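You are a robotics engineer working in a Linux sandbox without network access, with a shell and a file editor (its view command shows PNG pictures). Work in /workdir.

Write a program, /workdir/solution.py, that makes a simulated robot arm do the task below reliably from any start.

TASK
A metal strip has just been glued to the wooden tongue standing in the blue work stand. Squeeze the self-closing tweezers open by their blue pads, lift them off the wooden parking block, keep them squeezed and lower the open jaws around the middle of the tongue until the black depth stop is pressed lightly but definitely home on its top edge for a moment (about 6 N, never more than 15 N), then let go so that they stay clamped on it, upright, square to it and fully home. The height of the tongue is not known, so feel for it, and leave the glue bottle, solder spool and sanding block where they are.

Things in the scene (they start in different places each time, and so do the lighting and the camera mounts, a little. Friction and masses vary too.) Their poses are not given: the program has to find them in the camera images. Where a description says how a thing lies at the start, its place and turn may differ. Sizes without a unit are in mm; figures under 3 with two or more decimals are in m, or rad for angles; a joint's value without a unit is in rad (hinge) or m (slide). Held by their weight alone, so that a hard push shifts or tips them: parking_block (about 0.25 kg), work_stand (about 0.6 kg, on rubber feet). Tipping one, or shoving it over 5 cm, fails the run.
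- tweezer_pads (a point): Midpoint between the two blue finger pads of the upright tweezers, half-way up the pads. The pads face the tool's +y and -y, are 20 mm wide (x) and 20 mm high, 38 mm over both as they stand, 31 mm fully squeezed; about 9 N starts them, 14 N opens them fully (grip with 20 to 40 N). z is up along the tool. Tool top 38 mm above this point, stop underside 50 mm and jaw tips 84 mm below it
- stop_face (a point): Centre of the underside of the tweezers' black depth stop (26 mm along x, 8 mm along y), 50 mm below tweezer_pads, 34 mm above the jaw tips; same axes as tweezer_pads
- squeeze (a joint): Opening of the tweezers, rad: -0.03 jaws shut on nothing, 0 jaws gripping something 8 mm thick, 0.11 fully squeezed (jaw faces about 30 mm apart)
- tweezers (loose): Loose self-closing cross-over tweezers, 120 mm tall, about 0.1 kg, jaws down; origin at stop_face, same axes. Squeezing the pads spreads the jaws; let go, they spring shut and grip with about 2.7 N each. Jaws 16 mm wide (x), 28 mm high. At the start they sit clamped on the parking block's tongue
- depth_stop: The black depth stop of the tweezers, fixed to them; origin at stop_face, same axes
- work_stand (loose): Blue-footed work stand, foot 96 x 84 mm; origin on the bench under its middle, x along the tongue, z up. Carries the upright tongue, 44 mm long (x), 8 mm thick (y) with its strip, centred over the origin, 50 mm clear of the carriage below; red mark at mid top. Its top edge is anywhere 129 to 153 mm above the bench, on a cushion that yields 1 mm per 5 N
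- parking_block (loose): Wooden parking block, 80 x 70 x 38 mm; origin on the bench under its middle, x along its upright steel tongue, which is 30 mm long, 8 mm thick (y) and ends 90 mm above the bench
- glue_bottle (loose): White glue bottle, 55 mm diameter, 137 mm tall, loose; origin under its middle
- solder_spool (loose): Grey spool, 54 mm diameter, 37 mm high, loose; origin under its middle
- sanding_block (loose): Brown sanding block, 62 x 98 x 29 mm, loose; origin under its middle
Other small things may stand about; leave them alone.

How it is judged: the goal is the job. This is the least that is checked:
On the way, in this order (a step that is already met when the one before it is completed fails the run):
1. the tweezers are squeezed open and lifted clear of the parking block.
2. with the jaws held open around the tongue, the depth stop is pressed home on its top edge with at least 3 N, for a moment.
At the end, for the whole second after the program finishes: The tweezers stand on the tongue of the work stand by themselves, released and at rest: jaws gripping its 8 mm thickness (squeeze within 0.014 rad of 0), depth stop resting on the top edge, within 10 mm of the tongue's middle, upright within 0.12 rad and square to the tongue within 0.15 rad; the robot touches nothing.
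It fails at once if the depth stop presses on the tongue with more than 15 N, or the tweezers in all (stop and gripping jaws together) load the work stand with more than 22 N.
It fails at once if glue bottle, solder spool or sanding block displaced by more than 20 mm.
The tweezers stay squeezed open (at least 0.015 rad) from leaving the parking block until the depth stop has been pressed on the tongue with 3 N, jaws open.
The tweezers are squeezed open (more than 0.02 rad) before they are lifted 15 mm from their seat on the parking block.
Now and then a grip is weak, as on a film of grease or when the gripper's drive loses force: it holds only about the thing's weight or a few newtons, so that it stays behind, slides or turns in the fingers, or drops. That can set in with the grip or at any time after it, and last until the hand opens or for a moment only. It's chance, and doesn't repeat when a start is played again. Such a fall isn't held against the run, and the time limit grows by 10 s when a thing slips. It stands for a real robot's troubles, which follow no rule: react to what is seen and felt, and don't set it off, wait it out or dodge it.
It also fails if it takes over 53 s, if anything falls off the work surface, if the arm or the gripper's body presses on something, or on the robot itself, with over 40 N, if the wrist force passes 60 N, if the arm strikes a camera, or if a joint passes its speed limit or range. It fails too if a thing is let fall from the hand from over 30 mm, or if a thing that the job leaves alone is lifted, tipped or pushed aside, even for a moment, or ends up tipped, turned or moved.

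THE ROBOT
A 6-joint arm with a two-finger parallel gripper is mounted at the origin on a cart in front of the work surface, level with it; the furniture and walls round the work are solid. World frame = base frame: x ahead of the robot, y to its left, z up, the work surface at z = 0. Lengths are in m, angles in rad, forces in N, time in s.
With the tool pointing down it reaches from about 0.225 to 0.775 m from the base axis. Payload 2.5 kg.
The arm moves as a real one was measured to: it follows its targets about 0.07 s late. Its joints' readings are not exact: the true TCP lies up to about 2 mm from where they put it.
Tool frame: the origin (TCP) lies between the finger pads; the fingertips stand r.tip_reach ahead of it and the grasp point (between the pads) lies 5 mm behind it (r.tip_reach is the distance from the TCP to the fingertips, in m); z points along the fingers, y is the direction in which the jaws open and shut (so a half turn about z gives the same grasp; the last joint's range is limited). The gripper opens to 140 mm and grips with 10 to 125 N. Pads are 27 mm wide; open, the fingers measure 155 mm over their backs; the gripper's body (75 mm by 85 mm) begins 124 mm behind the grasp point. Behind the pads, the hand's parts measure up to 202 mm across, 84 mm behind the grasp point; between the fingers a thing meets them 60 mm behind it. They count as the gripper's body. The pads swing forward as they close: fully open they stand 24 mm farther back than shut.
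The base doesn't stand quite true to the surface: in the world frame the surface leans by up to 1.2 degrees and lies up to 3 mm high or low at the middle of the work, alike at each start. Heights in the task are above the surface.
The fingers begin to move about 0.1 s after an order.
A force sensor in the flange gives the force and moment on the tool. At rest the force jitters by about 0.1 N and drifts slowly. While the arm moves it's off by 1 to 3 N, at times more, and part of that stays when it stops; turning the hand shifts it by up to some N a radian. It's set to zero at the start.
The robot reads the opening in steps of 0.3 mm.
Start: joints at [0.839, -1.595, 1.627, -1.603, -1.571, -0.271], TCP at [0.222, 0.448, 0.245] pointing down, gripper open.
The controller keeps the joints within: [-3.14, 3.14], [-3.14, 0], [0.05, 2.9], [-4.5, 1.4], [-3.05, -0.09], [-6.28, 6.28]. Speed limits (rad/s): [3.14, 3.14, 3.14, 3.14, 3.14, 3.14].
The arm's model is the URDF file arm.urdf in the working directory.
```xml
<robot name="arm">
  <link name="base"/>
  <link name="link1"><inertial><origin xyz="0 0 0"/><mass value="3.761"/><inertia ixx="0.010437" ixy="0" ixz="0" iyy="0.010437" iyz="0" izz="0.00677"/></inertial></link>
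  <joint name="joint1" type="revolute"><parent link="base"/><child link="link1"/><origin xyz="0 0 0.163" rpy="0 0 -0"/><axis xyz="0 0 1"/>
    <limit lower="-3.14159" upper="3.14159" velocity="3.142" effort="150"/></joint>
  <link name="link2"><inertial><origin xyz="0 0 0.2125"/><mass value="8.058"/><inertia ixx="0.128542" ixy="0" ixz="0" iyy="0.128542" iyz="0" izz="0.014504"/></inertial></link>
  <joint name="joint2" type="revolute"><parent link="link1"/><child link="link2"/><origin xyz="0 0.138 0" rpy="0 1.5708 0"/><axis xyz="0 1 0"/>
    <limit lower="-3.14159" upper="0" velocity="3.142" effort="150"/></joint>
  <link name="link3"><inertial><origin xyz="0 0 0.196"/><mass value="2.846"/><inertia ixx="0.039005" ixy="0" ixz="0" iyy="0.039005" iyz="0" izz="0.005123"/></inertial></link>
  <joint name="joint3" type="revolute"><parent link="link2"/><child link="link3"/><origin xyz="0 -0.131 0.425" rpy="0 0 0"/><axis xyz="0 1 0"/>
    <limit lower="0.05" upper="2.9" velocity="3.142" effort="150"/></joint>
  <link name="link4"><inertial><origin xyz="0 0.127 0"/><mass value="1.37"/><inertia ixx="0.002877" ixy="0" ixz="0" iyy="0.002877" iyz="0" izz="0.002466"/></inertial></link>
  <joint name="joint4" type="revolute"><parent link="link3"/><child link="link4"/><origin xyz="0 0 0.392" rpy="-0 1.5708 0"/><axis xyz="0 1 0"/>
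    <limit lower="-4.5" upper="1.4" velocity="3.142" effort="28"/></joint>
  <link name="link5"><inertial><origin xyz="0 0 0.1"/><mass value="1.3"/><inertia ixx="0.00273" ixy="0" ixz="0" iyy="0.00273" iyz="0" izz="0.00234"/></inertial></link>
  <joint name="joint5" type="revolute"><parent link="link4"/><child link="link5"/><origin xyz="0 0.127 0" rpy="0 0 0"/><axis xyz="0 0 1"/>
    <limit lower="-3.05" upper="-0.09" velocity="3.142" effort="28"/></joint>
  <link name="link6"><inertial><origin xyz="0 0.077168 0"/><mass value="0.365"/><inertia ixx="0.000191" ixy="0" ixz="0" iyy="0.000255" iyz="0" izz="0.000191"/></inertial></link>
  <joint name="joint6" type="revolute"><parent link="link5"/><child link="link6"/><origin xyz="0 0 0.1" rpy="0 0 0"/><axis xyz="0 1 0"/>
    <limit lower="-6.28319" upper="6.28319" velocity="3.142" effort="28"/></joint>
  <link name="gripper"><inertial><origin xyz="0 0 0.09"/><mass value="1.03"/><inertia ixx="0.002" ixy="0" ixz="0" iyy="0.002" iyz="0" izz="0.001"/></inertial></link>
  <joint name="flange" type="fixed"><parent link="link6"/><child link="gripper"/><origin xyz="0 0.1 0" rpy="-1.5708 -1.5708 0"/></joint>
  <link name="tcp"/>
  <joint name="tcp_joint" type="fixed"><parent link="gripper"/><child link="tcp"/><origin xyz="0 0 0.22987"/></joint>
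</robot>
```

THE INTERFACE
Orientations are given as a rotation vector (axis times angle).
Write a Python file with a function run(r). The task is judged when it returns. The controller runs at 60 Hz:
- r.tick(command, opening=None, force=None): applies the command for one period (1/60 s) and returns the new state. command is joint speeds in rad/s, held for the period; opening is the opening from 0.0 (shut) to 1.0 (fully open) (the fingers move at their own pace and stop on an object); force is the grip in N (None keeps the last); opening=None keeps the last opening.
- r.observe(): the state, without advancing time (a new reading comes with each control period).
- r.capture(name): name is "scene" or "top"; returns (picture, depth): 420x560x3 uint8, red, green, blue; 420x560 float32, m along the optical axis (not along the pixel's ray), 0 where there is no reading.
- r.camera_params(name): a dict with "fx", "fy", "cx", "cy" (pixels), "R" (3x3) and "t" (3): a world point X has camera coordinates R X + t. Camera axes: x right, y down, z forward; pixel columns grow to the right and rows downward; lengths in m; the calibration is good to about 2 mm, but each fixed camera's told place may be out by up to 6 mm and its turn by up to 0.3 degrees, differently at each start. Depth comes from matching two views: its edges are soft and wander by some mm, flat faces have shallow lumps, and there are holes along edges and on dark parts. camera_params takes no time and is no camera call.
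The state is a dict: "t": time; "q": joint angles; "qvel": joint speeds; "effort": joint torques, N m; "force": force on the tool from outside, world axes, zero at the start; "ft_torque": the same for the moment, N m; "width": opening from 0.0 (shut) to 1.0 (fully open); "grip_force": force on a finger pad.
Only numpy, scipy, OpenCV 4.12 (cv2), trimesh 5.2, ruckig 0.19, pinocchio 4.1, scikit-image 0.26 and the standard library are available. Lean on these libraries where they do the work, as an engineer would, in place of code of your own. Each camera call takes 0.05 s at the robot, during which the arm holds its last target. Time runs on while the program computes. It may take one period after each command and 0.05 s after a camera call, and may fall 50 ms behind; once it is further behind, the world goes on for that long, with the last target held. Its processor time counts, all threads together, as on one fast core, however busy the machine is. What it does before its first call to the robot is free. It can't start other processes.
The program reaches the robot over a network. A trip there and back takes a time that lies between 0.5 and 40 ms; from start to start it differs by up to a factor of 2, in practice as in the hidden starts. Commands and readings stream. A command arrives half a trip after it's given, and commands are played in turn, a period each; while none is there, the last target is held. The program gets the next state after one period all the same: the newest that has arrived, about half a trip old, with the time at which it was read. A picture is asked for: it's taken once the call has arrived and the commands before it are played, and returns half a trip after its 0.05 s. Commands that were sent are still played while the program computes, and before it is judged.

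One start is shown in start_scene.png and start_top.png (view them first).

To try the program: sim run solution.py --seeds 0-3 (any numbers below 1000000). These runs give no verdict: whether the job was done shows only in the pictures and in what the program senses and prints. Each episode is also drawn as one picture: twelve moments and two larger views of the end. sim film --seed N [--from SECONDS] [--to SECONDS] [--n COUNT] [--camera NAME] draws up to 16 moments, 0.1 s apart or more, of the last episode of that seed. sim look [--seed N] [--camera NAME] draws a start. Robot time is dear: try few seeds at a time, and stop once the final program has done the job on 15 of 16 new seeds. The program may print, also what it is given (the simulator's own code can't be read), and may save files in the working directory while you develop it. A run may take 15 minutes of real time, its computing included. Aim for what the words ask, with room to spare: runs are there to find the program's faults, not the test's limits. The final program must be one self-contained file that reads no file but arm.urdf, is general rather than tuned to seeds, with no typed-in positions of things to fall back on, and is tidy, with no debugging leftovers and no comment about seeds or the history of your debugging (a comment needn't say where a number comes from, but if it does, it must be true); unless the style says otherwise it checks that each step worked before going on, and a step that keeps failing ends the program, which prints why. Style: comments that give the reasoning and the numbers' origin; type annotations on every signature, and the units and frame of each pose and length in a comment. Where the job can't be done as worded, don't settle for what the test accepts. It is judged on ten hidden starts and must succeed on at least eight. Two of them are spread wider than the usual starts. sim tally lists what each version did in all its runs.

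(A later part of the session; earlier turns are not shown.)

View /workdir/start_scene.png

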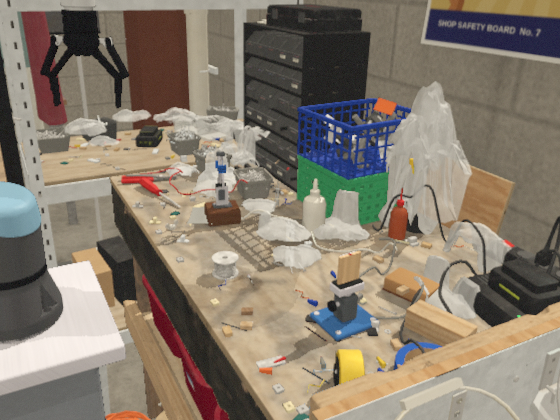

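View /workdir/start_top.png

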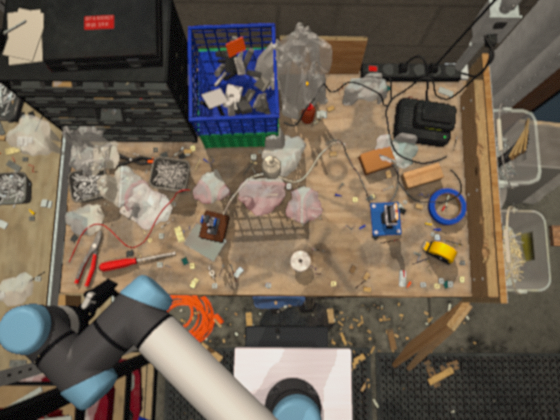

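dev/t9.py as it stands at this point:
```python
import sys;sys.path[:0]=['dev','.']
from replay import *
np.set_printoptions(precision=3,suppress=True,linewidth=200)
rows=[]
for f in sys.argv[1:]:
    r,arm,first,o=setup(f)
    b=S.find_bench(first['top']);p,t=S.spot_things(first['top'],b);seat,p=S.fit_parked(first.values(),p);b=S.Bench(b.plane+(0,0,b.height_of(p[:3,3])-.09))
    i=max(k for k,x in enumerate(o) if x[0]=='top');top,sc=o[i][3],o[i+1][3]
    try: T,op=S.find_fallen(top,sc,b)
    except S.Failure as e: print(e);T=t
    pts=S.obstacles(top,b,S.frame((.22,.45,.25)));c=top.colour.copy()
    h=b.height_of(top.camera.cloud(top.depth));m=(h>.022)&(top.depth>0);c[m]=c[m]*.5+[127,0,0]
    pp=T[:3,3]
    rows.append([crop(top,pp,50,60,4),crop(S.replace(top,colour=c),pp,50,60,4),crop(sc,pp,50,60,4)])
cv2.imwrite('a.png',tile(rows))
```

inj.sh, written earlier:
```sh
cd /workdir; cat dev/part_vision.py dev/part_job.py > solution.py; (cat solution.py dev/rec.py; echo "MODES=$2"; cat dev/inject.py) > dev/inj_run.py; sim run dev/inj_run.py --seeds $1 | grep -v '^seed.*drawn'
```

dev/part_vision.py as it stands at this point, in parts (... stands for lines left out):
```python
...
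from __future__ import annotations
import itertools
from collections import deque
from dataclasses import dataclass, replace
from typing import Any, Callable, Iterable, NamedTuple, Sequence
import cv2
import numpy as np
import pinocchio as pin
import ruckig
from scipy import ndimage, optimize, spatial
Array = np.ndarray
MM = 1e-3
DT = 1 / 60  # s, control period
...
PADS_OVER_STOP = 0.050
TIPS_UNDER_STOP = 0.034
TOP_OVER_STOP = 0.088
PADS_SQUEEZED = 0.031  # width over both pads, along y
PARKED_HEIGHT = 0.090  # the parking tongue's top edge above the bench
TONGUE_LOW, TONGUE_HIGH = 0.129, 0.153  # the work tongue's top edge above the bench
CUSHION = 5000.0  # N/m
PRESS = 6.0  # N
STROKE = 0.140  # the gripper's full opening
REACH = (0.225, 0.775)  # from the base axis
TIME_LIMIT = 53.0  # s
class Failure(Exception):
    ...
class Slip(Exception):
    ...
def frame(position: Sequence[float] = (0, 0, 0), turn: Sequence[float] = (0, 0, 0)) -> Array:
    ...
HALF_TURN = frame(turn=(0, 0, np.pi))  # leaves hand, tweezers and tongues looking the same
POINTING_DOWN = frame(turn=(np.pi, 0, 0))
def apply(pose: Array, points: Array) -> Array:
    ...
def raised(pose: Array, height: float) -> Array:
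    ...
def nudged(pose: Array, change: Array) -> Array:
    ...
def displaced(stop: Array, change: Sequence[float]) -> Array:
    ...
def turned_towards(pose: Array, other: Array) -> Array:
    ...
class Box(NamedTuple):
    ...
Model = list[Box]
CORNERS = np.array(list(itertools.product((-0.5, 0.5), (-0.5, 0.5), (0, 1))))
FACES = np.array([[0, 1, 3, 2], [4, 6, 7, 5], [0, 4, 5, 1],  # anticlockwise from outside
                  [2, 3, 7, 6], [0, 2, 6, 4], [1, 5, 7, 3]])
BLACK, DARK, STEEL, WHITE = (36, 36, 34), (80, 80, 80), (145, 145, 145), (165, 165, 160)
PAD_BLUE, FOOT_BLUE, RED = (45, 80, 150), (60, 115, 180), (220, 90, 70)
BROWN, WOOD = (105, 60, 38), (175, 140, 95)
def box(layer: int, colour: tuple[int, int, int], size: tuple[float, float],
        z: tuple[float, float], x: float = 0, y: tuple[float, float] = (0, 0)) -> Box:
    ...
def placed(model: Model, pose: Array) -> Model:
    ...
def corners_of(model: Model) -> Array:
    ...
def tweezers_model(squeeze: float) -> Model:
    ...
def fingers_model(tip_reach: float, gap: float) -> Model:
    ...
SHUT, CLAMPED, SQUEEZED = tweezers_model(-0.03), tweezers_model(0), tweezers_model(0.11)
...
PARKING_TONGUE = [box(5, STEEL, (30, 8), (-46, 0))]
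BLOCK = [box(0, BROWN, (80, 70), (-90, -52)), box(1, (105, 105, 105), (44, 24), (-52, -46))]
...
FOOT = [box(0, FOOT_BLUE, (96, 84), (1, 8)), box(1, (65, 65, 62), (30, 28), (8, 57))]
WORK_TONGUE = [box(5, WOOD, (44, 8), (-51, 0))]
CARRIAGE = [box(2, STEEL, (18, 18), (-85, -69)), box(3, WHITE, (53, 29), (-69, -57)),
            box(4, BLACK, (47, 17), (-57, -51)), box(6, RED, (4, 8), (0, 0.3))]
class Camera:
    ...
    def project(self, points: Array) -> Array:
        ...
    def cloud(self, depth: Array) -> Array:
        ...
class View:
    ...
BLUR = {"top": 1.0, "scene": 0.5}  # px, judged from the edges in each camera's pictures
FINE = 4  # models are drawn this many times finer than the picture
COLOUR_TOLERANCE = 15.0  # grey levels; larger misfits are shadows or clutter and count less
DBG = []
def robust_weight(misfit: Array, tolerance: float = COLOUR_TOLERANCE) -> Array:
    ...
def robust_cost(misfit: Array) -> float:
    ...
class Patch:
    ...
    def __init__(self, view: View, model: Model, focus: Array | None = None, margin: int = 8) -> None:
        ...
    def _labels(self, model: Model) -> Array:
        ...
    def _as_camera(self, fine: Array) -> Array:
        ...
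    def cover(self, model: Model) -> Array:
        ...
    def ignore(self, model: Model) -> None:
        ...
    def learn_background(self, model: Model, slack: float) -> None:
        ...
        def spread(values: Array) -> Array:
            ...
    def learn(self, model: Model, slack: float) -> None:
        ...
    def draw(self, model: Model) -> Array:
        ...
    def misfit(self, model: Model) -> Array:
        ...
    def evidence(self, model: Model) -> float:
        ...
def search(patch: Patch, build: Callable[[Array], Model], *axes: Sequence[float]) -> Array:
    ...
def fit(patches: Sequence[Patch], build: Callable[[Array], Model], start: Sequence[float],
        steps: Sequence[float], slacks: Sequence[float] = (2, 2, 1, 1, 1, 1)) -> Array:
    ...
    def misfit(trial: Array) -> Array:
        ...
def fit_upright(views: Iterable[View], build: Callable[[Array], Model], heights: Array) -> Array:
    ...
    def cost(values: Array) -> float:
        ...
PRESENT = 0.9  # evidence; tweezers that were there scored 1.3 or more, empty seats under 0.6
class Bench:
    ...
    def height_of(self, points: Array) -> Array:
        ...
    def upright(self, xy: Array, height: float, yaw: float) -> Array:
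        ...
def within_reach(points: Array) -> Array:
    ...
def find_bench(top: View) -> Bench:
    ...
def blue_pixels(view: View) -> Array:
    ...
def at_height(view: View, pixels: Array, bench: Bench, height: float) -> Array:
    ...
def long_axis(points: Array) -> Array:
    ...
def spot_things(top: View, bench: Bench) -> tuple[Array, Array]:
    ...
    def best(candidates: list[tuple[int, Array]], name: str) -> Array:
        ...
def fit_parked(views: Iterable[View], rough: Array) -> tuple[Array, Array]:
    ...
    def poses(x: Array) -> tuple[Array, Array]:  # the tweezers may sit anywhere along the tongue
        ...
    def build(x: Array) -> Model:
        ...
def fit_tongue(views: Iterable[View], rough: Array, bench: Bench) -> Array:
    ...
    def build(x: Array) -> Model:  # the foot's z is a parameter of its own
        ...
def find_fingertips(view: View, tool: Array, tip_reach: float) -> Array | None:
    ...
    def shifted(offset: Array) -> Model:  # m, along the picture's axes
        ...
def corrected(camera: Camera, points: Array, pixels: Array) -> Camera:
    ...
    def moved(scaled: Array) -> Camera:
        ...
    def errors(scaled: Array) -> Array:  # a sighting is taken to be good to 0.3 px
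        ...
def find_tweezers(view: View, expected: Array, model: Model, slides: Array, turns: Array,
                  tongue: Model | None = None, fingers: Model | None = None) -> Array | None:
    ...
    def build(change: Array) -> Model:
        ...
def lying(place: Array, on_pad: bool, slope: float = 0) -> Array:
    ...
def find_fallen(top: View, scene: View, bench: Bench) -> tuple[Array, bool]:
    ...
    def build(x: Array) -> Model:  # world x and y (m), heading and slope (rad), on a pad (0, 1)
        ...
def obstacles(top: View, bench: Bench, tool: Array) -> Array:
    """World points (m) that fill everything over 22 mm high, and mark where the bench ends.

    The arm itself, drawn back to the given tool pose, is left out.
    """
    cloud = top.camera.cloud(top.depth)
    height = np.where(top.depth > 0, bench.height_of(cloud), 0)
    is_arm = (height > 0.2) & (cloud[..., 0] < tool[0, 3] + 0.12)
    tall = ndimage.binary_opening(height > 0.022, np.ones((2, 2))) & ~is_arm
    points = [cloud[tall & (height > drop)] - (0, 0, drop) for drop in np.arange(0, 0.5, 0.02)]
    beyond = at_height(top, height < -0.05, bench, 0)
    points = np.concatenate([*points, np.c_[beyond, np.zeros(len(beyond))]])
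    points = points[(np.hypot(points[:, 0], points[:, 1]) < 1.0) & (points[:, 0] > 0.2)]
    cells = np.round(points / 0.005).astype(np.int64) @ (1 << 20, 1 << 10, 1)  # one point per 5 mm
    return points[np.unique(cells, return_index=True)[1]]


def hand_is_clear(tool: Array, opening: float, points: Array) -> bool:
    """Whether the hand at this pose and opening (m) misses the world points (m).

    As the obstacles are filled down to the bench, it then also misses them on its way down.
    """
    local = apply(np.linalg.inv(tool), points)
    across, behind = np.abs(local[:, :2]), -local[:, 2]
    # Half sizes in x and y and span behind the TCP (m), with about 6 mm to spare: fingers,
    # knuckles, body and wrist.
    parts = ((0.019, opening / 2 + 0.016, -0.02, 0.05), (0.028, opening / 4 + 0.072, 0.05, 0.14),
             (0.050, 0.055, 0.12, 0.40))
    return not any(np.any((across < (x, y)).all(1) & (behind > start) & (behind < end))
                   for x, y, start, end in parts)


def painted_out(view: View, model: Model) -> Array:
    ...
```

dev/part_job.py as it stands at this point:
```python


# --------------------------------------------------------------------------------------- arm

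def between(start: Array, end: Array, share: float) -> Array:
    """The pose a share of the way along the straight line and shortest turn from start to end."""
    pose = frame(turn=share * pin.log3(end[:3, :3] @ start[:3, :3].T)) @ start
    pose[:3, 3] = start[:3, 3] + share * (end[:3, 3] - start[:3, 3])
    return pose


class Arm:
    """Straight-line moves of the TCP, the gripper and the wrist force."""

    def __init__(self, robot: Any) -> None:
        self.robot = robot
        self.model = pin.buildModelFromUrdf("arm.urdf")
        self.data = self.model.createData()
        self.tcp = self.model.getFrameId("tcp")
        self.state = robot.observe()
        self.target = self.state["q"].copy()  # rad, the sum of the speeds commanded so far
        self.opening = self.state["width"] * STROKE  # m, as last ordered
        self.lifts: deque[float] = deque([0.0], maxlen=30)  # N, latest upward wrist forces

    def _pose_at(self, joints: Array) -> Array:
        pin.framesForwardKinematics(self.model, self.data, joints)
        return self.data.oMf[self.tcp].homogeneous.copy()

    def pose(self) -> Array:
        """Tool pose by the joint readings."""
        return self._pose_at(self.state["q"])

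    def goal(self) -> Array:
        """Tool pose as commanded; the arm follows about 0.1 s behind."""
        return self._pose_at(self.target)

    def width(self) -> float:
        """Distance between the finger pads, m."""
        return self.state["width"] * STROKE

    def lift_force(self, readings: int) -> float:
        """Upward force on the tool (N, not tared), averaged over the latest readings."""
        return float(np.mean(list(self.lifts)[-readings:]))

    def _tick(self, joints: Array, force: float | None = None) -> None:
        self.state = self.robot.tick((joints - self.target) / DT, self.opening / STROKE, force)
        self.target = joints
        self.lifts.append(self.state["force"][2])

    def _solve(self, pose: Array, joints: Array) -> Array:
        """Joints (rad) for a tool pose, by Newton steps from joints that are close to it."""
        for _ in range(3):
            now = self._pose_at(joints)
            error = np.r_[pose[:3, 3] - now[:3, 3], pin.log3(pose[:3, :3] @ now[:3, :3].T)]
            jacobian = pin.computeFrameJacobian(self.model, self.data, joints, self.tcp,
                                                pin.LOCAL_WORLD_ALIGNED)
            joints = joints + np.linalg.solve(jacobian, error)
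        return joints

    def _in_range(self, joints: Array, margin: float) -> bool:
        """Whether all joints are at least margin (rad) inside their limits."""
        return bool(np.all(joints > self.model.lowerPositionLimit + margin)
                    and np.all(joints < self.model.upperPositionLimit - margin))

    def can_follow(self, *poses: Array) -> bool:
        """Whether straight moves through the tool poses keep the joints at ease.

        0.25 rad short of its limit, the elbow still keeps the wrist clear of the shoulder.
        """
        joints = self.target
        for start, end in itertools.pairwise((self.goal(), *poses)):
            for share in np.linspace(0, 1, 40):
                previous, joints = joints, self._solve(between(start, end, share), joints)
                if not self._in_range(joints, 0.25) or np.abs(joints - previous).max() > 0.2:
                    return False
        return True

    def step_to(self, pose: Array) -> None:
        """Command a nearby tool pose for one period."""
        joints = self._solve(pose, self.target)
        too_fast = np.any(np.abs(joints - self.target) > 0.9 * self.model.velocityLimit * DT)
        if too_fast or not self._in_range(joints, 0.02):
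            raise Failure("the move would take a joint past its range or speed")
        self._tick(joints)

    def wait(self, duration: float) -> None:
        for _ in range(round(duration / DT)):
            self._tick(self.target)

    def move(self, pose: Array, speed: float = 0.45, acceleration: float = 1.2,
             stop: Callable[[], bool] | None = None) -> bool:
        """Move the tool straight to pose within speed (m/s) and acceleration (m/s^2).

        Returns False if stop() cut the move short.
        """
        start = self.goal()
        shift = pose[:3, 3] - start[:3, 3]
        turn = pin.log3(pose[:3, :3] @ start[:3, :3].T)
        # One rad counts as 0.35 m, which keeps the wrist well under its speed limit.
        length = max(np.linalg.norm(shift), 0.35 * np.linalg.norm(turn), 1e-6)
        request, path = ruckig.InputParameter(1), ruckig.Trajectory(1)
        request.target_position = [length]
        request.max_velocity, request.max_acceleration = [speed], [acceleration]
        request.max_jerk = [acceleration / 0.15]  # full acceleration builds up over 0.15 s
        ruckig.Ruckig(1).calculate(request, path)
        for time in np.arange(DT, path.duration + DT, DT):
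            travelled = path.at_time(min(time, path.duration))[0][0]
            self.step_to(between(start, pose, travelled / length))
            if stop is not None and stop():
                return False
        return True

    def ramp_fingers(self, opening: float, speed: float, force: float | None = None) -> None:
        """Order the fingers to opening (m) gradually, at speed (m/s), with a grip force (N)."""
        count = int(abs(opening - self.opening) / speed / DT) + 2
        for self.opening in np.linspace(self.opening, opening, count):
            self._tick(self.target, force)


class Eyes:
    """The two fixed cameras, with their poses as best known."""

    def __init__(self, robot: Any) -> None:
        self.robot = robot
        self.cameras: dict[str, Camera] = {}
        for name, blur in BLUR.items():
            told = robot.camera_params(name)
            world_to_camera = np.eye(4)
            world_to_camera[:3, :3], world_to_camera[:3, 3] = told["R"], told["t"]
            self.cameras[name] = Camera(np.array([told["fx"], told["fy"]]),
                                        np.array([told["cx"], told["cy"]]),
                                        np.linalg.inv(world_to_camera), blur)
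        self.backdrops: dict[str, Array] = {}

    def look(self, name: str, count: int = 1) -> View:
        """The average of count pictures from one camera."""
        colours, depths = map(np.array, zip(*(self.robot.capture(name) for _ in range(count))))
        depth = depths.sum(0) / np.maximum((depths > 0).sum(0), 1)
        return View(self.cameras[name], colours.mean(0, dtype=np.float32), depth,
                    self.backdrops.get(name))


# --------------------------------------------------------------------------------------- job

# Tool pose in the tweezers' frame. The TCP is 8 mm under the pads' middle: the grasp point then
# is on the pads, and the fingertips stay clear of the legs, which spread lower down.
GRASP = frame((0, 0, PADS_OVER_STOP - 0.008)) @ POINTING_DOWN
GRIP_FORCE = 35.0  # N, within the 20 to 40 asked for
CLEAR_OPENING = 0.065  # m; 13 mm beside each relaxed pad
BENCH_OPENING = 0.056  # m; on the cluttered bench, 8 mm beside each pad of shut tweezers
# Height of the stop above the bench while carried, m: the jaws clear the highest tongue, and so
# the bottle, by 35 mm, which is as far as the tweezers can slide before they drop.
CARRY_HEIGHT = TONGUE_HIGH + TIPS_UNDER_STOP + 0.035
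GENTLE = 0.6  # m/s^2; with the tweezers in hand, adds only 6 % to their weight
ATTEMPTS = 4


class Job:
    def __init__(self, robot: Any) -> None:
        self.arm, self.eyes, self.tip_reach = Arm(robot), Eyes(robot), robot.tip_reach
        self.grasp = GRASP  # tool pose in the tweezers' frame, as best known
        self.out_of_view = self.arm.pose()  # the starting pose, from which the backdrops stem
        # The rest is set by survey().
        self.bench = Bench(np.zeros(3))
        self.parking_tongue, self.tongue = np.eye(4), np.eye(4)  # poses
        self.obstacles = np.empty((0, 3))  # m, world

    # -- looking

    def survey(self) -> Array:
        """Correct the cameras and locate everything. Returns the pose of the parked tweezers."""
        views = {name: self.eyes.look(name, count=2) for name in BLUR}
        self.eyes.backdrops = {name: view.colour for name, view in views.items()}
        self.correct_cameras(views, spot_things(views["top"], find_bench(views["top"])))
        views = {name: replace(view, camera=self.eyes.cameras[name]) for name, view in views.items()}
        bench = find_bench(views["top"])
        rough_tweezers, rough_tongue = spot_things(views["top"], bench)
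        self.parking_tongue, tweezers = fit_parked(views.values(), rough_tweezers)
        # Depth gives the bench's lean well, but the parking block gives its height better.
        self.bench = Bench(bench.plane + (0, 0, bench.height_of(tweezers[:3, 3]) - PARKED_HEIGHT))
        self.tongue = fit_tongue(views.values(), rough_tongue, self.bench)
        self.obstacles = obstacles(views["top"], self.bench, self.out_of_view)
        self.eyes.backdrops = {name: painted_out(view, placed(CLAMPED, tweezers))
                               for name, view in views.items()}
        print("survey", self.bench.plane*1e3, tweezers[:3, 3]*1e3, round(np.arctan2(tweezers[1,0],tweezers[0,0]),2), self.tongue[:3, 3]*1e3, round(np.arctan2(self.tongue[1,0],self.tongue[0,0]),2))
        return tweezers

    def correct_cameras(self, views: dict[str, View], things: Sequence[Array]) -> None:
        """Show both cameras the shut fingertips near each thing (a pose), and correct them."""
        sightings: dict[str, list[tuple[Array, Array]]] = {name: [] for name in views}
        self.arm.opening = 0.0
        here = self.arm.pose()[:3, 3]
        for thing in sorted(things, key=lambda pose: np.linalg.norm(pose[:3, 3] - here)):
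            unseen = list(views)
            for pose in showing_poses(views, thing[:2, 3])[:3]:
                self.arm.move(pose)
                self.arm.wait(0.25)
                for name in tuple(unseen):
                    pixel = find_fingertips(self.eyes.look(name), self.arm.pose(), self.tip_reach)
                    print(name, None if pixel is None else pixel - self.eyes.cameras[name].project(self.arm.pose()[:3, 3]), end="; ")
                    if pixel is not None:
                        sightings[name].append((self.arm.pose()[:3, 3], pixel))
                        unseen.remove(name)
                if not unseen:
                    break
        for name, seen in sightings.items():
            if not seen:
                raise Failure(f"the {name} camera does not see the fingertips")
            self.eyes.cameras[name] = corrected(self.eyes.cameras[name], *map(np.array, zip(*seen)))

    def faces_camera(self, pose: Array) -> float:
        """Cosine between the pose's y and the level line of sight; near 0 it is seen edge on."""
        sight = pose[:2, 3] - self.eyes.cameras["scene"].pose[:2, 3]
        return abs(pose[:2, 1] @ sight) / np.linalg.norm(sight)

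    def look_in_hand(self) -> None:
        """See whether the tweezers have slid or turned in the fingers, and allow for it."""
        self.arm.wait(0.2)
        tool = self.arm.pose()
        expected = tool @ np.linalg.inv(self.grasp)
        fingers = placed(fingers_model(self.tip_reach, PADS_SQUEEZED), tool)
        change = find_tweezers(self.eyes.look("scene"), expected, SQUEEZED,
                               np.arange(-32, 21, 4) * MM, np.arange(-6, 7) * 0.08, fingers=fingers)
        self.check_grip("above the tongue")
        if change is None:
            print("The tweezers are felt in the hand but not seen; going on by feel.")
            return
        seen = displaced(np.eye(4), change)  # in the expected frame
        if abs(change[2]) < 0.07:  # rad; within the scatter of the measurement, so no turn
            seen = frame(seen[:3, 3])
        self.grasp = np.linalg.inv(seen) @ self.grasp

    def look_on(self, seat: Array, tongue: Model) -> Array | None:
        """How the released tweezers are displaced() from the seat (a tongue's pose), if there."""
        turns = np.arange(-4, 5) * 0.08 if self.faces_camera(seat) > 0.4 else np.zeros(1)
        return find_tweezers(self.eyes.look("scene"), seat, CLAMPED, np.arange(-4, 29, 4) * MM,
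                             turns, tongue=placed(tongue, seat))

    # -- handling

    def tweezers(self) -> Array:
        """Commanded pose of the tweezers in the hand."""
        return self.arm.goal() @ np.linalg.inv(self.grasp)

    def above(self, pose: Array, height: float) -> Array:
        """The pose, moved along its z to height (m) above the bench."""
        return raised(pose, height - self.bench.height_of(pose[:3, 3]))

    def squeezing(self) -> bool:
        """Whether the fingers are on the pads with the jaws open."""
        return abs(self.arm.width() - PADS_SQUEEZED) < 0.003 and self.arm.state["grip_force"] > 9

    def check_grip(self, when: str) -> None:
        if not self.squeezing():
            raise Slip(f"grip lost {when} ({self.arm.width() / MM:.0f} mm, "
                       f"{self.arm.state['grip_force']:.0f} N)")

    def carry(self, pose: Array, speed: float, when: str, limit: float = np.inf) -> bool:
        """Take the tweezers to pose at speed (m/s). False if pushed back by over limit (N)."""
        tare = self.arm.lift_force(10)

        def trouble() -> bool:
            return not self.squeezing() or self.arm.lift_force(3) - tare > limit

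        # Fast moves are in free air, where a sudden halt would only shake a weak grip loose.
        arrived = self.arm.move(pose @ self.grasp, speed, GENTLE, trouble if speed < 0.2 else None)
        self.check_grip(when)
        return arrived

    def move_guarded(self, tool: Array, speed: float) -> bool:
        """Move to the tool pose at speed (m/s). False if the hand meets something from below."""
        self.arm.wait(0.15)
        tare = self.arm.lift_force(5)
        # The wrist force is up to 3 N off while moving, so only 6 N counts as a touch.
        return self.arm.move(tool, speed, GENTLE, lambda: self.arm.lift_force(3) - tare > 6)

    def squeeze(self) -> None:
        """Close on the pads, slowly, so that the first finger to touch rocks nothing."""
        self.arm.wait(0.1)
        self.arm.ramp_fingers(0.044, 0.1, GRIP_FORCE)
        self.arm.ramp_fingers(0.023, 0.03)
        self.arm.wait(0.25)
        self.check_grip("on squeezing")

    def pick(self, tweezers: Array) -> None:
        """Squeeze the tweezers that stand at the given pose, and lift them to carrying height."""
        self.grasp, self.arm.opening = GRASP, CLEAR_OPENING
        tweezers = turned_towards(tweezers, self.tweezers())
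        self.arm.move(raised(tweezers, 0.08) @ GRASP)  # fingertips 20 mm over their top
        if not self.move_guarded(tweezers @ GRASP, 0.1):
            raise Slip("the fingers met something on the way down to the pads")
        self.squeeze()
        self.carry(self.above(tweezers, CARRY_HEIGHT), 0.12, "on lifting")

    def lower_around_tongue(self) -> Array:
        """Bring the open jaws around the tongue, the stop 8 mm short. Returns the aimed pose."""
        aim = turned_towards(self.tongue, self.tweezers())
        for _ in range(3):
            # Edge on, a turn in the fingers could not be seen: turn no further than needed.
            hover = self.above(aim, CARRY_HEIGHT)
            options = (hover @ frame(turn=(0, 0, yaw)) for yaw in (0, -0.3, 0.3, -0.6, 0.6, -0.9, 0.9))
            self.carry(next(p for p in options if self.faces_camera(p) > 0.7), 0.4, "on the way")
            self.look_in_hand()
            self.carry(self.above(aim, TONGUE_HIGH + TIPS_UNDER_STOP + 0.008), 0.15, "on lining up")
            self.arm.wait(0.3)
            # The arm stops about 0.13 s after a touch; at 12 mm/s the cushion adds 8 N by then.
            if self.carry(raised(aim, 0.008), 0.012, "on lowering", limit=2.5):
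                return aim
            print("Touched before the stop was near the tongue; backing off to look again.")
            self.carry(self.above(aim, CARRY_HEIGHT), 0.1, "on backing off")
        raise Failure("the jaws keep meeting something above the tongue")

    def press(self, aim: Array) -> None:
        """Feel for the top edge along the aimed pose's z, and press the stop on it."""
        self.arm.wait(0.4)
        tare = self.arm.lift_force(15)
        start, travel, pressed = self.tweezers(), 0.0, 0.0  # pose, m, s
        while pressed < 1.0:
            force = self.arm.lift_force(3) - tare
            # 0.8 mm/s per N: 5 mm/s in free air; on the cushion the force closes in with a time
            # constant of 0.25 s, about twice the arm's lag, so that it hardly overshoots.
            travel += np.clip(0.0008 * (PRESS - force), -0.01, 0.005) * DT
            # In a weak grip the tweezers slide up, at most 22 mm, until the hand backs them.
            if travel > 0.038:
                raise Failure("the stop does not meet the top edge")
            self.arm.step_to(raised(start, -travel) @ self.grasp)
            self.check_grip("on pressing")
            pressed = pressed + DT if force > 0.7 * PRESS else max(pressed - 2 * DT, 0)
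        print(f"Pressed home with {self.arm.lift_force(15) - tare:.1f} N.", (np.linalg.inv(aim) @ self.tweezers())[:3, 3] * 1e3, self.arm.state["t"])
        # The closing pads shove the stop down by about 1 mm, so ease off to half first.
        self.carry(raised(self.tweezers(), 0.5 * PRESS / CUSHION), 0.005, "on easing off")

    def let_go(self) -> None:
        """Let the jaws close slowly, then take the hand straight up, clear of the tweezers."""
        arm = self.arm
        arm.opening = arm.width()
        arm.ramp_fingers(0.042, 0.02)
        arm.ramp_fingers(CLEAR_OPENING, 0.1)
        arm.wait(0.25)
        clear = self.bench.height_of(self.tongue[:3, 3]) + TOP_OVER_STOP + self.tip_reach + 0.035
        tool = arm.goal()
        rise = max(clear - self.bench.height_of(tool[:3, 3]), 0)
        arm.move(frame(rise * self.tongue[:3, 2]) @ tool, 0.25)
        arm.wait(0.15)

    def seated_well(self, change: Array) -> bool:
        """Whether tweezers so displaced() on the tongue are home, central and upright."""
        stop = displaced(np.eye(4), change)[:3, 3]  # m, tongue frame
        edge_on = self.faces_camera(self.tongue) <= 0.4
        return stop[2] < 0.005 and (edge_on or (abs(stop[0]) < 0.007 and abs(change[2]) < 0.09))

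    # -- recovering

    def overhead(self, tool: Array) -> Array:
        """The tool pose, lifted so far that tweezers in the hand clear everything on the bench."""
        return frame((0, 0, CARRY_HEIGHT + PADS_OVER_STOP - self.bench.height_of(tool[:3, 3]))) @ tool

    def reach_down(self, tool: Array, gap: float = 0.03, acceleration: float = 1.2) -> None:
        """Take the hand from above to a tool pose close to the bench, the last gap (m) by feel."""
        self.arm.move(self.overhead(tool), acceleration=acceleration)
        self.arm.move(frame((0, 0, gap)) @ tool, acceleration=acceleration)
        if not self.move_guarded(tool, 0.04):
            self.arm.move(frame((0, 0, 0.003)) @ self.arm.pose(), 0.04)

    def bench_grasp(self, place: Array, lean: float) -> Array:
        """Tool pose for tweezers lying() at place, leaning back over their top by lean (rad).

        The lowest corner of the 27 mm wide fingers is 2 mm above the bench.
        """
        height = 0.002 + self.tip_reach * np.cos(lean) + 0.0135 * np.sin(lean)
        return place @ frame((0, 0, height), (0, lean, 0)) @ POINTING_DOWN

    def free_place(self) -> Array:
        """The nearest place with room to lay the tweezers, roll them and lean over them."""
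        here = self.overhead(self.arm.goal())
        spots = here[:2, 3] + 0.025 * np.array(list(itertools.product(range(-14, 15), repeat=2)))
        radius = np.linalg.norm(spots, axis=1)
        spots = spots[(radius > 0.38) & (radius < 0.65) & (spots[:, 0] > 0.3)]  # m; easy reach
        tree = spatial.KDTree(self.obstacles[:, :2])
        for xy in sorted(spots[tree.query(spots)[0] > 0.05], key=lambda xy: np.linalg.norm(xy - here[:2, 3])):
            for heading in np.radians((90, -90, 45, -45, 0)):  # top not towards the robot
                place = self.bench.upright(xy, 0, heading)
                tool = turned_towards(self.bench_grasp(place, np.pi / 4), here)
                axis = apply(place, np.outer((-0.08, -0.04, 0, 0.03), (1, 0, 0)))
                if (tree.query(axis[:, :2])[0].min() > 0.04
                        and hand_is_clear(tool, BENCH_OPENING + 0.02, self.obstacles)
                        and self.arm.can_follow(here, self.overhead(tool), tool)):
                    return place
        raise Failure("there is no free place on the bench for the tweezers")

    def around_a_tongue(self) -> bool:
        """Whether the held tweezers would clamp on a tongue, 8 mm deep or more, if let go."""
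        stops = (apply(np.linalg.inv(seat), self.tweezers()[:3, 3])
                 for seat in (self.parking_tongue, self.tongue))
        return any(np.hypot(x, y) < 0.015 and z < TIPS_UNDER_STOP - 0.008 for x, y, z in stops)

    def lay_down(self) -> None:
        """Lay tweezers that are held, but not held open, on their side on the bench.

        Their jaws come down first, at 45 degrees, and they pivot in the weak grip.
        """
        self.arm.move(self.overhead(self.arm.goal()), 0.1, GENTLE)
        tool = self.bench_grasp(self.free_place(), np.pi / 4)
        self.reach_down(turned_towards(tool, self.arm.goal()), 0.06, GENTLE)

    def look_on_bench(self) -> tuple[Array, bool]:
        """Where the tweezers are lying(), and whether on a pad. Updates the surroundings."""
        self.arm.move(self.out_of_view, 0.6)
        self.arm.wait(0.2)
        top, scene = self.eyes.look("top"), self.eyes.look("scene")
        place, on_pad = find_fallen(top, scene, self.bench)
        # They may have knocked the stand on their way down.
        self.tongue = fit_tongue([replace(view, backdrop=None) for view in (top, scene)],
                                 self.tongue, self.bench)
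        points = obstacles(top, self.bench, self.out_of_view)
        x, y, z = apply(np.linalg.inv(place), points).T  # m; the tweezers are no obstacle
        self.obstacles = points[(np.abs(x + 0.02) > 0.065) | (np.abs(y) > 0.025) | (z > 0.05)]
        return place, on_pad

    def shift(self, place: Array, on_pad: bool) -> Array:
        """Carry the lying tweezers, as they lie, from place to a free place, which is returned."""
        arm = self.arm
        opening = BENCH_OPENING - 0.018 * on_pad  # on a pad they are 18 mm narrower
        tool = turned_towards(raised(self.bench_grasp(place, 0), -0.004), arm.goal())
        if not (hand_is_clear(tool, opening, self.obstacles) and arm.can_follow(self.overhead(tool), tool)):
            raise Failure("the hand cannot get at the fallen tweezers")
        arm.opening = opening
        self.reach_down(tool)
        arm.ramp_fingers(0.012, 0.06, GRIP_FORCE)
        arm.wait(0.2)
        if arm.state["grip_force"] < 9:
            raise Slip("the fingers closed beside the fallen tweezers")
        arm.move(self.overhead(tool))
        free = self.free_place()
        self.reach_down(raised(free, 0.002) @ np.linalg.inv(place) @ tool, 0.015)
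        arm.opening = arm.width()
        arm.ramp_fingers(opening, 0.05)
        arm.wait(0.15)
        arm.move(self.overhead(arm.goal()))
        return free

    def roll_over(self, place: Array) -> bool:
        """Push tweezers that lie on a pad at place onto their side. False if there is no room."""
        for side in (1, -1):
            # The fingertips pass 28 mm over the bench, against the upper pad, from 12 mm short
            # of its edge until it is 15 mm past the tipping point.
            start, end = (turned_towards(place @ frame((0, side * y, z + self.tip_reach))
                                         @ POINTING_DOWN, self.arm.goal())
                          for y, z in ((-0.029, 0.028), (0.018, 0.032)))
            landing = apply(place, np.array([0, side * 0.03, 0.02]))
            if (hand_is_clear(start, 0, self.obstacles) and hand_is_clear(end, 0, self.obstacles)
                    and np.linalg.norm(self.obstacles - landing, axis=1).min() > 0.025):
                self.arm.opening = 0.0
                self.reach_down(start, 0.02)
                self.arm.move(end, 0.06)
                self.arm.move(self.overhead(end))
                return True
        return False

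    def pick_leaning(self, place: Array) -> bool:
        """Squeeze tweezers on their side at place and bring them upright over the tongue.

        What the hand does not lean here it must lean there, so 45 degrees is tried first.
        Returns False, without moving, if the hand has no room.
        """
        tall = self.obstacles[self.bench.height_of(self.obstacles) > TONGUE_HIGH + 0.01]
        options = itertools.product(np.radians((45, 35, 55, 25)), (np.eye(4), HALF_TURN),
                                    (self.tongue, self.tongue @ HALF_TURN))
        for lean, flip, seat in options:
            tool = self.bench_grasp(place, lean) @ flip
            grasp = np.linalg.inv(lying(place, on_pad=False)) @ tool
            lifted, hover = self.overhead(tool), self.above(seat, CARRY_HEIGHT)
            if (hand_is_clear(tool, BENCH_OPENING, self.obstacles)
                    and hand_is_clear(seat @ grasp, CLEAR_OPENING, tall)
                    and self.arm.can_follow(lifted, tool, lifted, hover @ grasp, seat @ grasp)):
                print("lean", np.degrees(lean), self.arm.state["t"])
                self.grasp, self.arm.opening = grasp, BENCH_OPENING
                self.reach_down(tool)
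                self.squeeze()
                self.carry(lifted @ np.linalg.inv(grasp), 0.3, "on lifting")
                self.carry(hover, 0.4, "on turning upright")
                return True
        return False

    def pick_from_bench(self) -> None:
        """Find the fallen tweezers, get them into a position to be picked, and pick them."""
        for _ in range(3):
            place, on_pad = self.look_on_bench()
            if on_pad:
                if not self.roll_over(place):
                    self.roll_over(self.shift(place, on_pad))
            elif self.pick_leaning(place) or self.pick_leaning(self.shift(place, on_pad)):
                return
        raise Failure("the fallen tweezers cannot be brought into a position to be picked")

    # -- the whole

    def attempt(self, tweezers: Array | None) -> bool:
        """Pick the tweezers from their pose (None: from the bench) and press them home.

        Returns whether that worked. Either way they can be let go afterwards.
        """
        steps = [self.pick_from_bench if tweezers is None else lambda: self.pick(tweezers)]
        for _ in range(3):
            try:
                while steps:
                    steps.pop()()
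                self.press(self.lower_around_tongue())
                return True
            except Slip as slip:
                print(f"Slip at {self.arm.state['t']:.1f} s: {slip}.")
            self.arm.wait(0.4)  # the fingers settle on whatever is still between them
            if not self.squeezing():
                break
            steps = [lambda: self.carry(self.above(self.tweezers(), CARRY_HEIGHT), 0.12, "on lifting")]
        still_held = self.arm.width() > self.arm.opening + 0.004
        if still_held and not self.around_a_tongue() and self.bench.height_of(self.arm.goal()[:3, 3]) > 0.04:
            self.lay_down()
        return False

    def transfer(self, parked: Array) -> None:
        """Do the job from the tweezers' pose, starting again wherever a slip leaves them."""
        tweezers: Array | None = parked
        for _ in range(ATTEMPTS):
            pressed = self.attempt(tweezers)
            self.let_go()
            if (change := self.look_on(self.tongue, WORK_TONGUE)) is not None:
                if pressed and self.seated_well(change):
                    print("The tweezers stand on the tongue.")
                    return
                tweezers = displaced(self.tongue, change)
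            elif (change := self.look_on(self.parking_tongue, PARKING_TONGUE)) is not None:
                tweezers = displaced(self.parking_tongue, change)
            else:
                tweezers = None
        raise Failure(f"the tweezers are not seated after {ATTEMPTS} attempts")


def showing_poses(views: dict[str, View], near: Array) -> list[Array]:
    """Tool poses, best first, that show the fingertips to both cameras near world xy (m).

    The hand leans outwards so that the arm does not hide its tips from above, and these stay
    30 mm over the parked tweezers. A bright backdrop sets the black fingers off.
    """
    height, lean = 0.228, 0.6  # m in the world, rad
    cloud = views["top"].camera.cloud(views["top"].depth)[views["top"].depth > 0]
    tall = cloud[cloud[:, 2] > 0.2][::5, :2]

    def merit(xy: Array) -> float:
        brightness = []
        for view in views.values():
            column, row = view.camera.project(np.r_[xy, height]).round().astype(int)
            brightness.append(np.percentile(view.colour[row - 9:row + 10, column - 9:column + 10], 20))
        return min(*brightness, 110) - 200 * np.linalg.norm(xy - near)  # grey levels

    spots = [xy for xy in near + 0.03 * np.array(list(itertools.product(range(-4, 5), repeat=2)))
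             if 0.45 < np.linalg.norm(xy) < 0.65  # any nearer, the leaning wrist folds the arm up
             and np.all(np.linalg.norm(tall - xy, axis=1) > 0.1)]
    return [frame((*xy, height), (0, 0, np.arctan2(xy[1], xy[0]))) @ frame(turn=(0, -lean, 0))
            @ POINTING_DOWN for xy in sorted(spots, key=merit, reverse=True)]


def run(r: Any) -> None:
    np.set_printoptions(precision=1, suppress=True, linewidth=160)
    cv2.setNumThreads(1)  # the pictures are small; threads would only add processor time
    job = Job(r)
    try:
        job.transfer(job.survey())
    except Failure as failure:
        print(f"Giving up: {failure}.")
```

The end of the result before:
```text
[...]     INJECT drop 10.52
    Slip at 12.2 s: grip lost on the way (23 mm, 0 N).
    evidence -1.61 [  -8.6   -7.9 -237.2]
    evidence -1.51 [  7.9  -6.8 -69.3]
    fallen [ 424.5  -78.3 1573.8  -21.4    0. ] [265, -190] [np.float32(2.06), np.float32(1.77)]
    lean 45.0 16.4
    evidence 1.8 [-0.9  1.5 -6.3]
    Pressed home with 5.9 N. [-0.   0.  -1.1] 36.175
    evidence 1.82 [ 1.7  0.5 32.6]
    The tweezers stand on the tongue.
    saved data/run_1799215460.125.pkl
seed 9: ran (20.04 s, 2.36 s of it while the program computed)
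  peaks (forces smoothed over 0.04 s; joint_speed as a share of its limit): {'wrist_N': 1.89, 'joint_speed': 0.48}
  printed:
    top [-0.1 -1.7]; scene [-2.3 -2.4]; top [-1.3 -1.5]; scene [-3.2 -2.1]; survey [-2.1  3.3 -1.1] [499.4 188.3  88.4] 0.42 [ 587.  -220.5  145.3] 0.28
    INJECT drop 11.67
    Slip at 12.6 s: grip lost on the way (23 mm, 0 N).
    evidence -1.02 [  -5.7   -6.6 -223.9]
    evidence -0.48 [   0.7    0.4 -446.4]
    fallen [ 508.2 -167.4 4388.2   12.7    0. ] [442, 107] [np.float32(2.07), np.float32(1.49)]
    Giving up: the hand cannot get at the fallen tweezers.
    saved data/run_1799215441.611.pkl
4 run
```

```bash
cd /workdir; python3 dev/t9.py data/run_1799215438.100.pkl data/run_1799215438.135.pkl data/run_1799215441.611.pkl
```

View /workdir/a.png

```text
fallen [ 503.195  -17.206 1476.286  118.579 1000.   ] [176, 376] [np.float32(2.0), np.float32(0.91)]
fallen [ 457.02  -240.488 1500.095  -62.84  1000.   ] [-221, -180] [np.float32(0.41), np.float32(-1.04)]
the tweezers do not lie flat and in plain view
fallen [ 508.201 -167.419 4387.952    6.611    0.   ] [442, 106] [np.float32(2.12), np.float32(1.49)]
```

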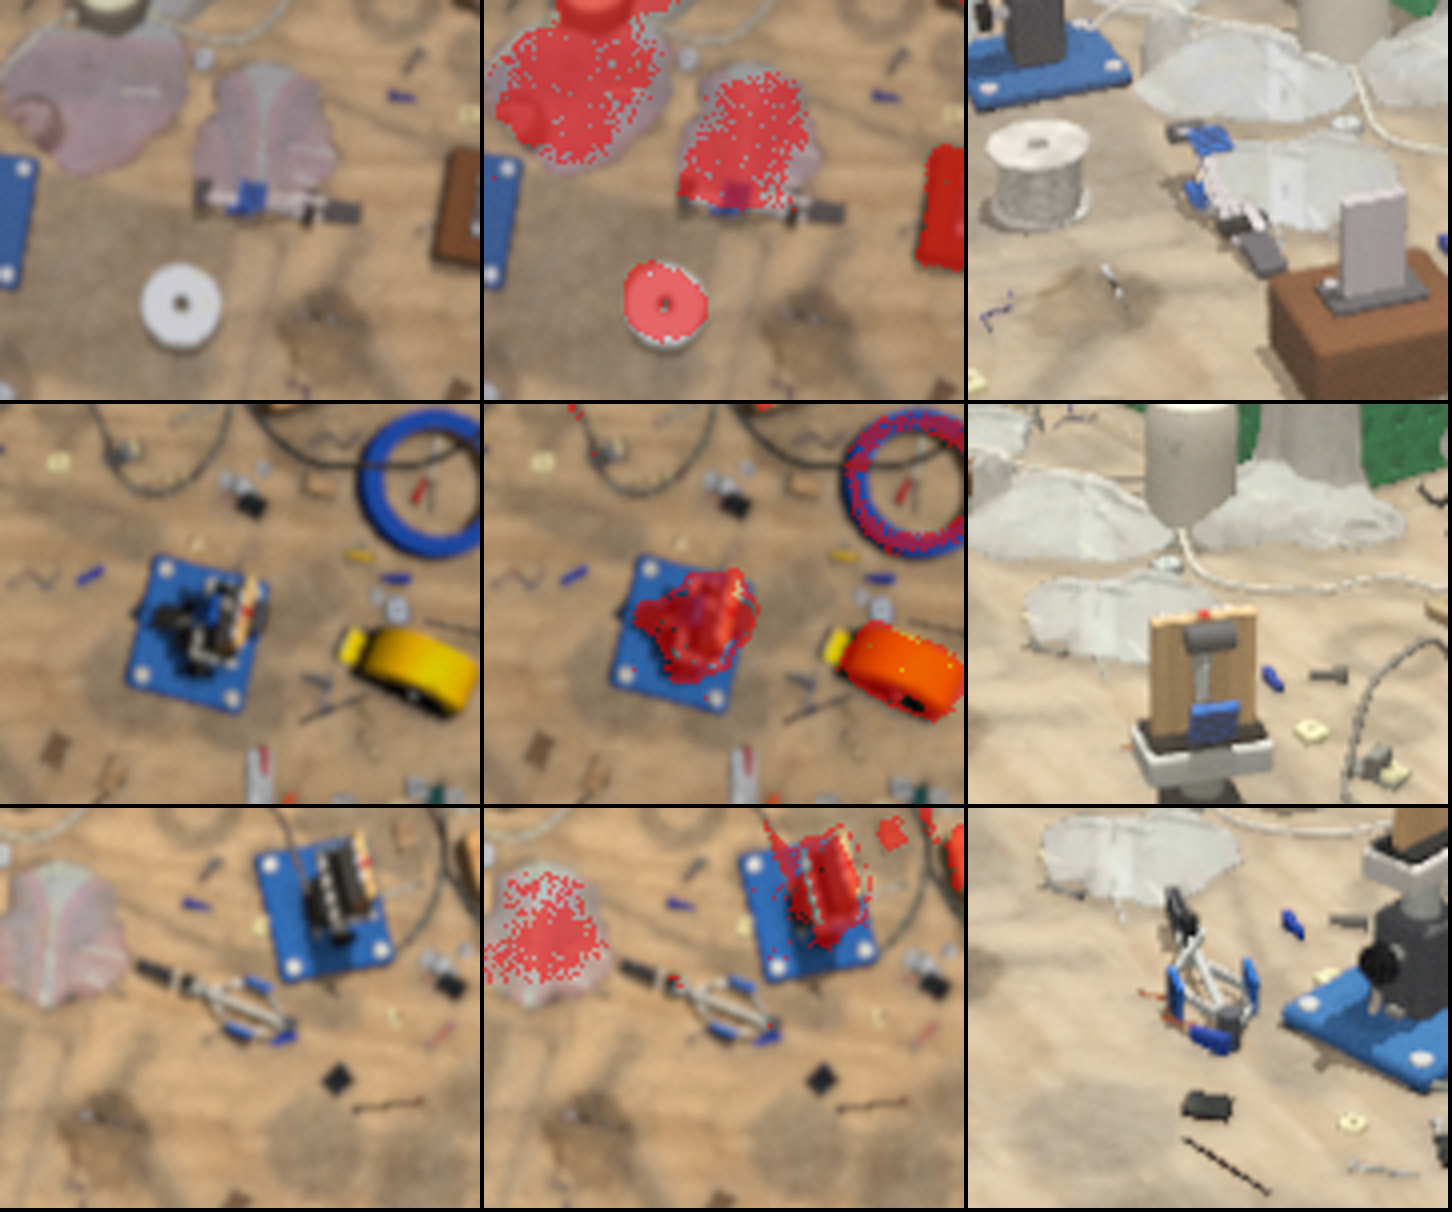

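```bash
cd /workdir; python3 - <<'E'
v=open('dev/part_vision.py').read()
v=v.replace('''    # Half sizes in x and y and span behind the TCP (m), with about 6 mm to spare: fingers,
    # knuckles, body and wrist.
    parts = ((0.019, opening / 2 + 0.016, -0.02, 0.05), (0.028, opening / 4 + 0.072, 0.05, 0.14),
             (0.050, 0.055, 0.12, 0.40))
''','''    # Half sizes in x and y and span behind the TCP (m), with about 5 mm to spare, for a hand at
    # most half open: fingertips, fingers, links, knuckles, and the body with the wrist.
    parts = ((0.018, opening / 2 + 0.012, -0.018, 0.015), (0.018, opening / 2 + 0.018, 0.015, 0.045),
             (0.024, opening / 3 + 0.048, 0.045, 0.085), (0.026, opening / 8 + 0.070, 0.085, 0.15),
             (0.048, 0.052, 0.12, 0.40))
''').replace("over 22 mm high","over 24 mm high").replace("binary_opening(height > 0.022","binary_opening(height > 0.024")
open('dev/part_vision.py','w').write(v)
s=open('dev/part_job.py').read()
s=s.replace('''        tool = turned_towards(raised(self.bench_grasp(place, 0), -0.004), arm.goal())
        if not (hand_is_clear(tool, opening, self.obstacles) and arm.can_follow(self.overhead(tool), tool)):
            raise Failure("the hand cannot get at the fallen tweezers")
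''','''        for lean in np.radians((0, -15, 15, -30)):
            tool = turned_towards(self.bench_grasp(raised(place, 0.003), lean), arm.goal())
            if hand_is_clear(tool, opening, self.obstacles) and arm.can_follow(self.overhead(tool), tool):
                break
        else:
            raise Failure("the hand cannot get at the fallen tweezers")
        hold = np.linalg.inv(place) @ tool  # tool pose in the place's frame
''').replace('''        free = self.free_place()
        self.reach_down(raised(free, 0.002) @ np.linalg.inv(place) @ tool, 0.015)
''','''        free = self.free_place(hold)
        print("shifted", free[:2, [0, 3]])
        self.reach_down(raised(free, 0.002) @ hold, 0.015)
''').replace('''    def free_place(self) -> Array:
        """The nearest place with room to lay the tweezers, roll them and lean over them."""
''','''    def free_place(self, hold: Array) -> Array:
        """The nearest place with room to put the tweezers, roll them and lean over them.

        hold is the tool pose, in the place's frame, with which they will be put down.
        """
''').replace('''                tool = turned_towards(self.bench_grasp(place, np.pi / 4), here)
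''','''                tools = (place @ hold, turned_towards(self.bench_grasp(place, np.pi / 4), place @ hold))
''').replace('''                        and hand_is_clear(tool, BENCH_OPENING + 0.02, self.obstacles)
                        and self.arm.can_follow(here, self.overhead(tool), tool)):''','''                        and all(hand_is_clear(tool, CLEAR_OPENING, self.obstacles) for tool in tools)
                        and self.arm.can_follow(self.overhead(tools[0]), *tools)):''').replace('''        tool = self.bench_grasp(self.free_place(), np.pi / 4)
        self.reach_down(turned_towards(tool, self.arm.goal()), 0.06, GENTLE)
''','''        hold = self.bench_grasp(frame((0, 0, 0.002)), np.pi / 4)
        self.reach_down(self.free_place(hold) @ hold, 0.06, GENTLE)
''').replace('self.eyes.look("top"), self.eyes.look("scene")','self.eyes.look("top", count=2), self.eyes.look("scene")').replace('''                self.arm.opening = 0.0
                self.reach_down(start''','''                print("roll", self.arm.state["t"])
                self.arm.opening = 0.0
                self.reach_down(start''')
open('dev/part_job.py','w').write(s)
E
sh dev/inj.sh 3 "[('weak',(2.0,2.3))]"; sh dev/inj.sh 7-10 "[('drop',(2.2,2.7))]"
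```

```text
seed 3: ran (45.49 s, 2.68 s of it while the program computed)
  peaks (forces smoothed over 0.04 s; joint_speed as a share of its limit): {'wrist_N': 6.96, 'joint_speed': 0.48}
  printed:
    top [2.1 1. ]; scene [-1.5  1.6]; top [1.6 0.7]; scene [-1.8  1.5]; survey [-4.1  2.8 -0.4] [426.1  61.9  88. ] -0.34 [ 412.4 -127.8  141.2] 0.09
    INJECT weak 10.37
    Slip at 11.4 s: grip lost on the way (37 mm, 12 N).
    evidence -1.67 [  6.2  -7.2 -53.2]
    evidence -1.16 [-1.9 -9.   7.7]
    fallen [ 497.2 -111.7 5490.     0.6    0. ] [197, -250] [np.float32(1.67), np.float32(1.71)]
    lean 45.0 22.1083
    evidence 1.58 [ -0.2   2.5 -12.9]
    Pressed home with 5.8 N. [ 0.   0.  -0.1] 41.6667
    evidence 2.03 [  0.6  -0.4 -24.7]
    The tweezers stand on the tongue.
    saved data/run_1799215563.514.pkl
1 run
seed 7: stopped at 53.00 s: out of time (53.0 s, 3.93 s of it while the program computed)
  peaks (forces smoothed over 0.04 s; joint_speed as a share of its limit): {'wrist_N': 10.68, 'joint_speed': 0.57}
  printed:
    top [0.4 1. ]; scene [-0.3  0.3]; top [-0.7  0.4]; scene [-1.3  1.2]; survey [ 0.9  4.8 -2.7] [508.3 151.4  88.5] 0.33 [ 447.4 -268.9  136.2] -0.28
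    INJECT drop 11.27
    Slip at 12.5 s: grip lost on the way (23 mm, 0 N).
    evidence -1.41 [  -5.5   -7.3 -132.2]
    evidence -0.42 [ 1.  -3.9  8. ]
    fallen [ 465.6 -132.3 4417.2  155.7 1000. ] [184, 515] [np.float32(2.25), np.float32(0.94)]
    roll 17.5167
    fallen [ 505.  -143.9 4724.5   16.9    0. ] [316, -92] [np.float32(1.65), np.float32(1.85)]
    shifted [[-0.   0.5]
     [ 1.  -0.1]]
    lean 45.0 40.4917
    evidence 2.43 [ -0.6   2.9 -32. ]
seed 8: ran (18.72 s, 2.1 s of it while the program computed)
  peaks (forces smoothed over 0.04 s; joint_speed as a share of its limit): {'wrist_N': 1.82, 'joint_speed': 0.41}
  printed:
    top [1.5 1. ]; scene [1.2 0.4]; top [0.6 1.4]; scene [ 1.3 -0.1]; survey [-2.4  5.8  0.2] [ 442.7 -230.3   87.8] -0.15 [450.  209.9 132.3] 0.29
    INJECT drop 10.98
    Slip at 12.2 s: grip lost on the way (23 mm, 0 N).
    evidence -1.62 [  -8.7   -7.7 -239.1]
    evidence -1.51 [  7.8  -6.7 -70.3]
    fallen [ 520.6  129.6 3550.3  104.  1000. ] [-47, -17] [np.float32(1.5), np.float32(0.24)]
    Giving up: the hand cannot get at the fallen tweezers.
    saved data/run_1799215594.024.pkl
seed 9: ran (43.28 s, 3.57 s of it while the program computed)
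  peaks (forces smoothed over 0.04 s; joint_speed as a share of its limit): {'wrist_N': 1.9, 'joint_speed': 0.57}
  printed:
    top [-0.1 -1.7]; scene [-2.2 -2.4]; top [-1.2 -1.5]; scene [-3.2 -2. ]; survey [-2.1  3.4 -1.3] [499.3 188.4  88.3] 0.42 [ 587.  -220.4  145.3] 0.29
    INJECT drop 11.2
    Slip at 12.4 s: grip lost on the way (23 mm, 0 N).
    evidence -1.01 [  -5.7   -6.6 -207.2]
    evidence -0.44 [   0.7    0.6 -441.7]
    fallen [ 586.  -100.6 4708.   -11.  1000. ] [205, 408] [np.float32(2.11), np.float32(1.45)]
    roll 17.5
    fallen [ 600.3 -101.5 4689.   -12.4 1000. ] [284, 444] [np.float32(2.18), np.float32(1.65)]
    roll 26.3167
    fallen [ 614.8 -102.6 4694.8  -13.3 1000. ] [324, 558] [np.float32(2.33), np.float32(1.54)]
    roll 35.1
    Giving up: the fallen tweezers cannot be brought into a position to be picked.
    saved data/run_1799215617.521.pkl
seed 10: ran (19.52 s, 2.19 s of it while the program computed)
  peaks (forces smoothed over 0.04 s; joint_speed as a share of its limit): {'wrist_N': 1.8, 'joint_speed': 0.5}
  printed:
    top [-0.1  1.4]; scene [ 0.3 -2.9]; top [-1.6  1.4]; scene [-0.7 -3. ]; survey [-2.1  7.9 -0. ] [ 420.4 -266.6   87. ] 0.37 [563.2  99.5 145.3] -0.37
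    INJECT drop 11.32
    Slip at 12.6 s: grip lost on the way (23 mm, 0 N).
    evidence -0.51 [   6.4   23.2 -293.2]
    evidence -0.78 [  -8.    -6.8 -186.2]
    fallen [ 513.7  -41.2 1174.4   68.1 1000. ] [73, 136] [np.float32(1.51), np.float32(0.75)]
    Giving up: the hand cannot get at the fallen tweezers.
    saved data/run_1799215594.924.pkl
4 run
```

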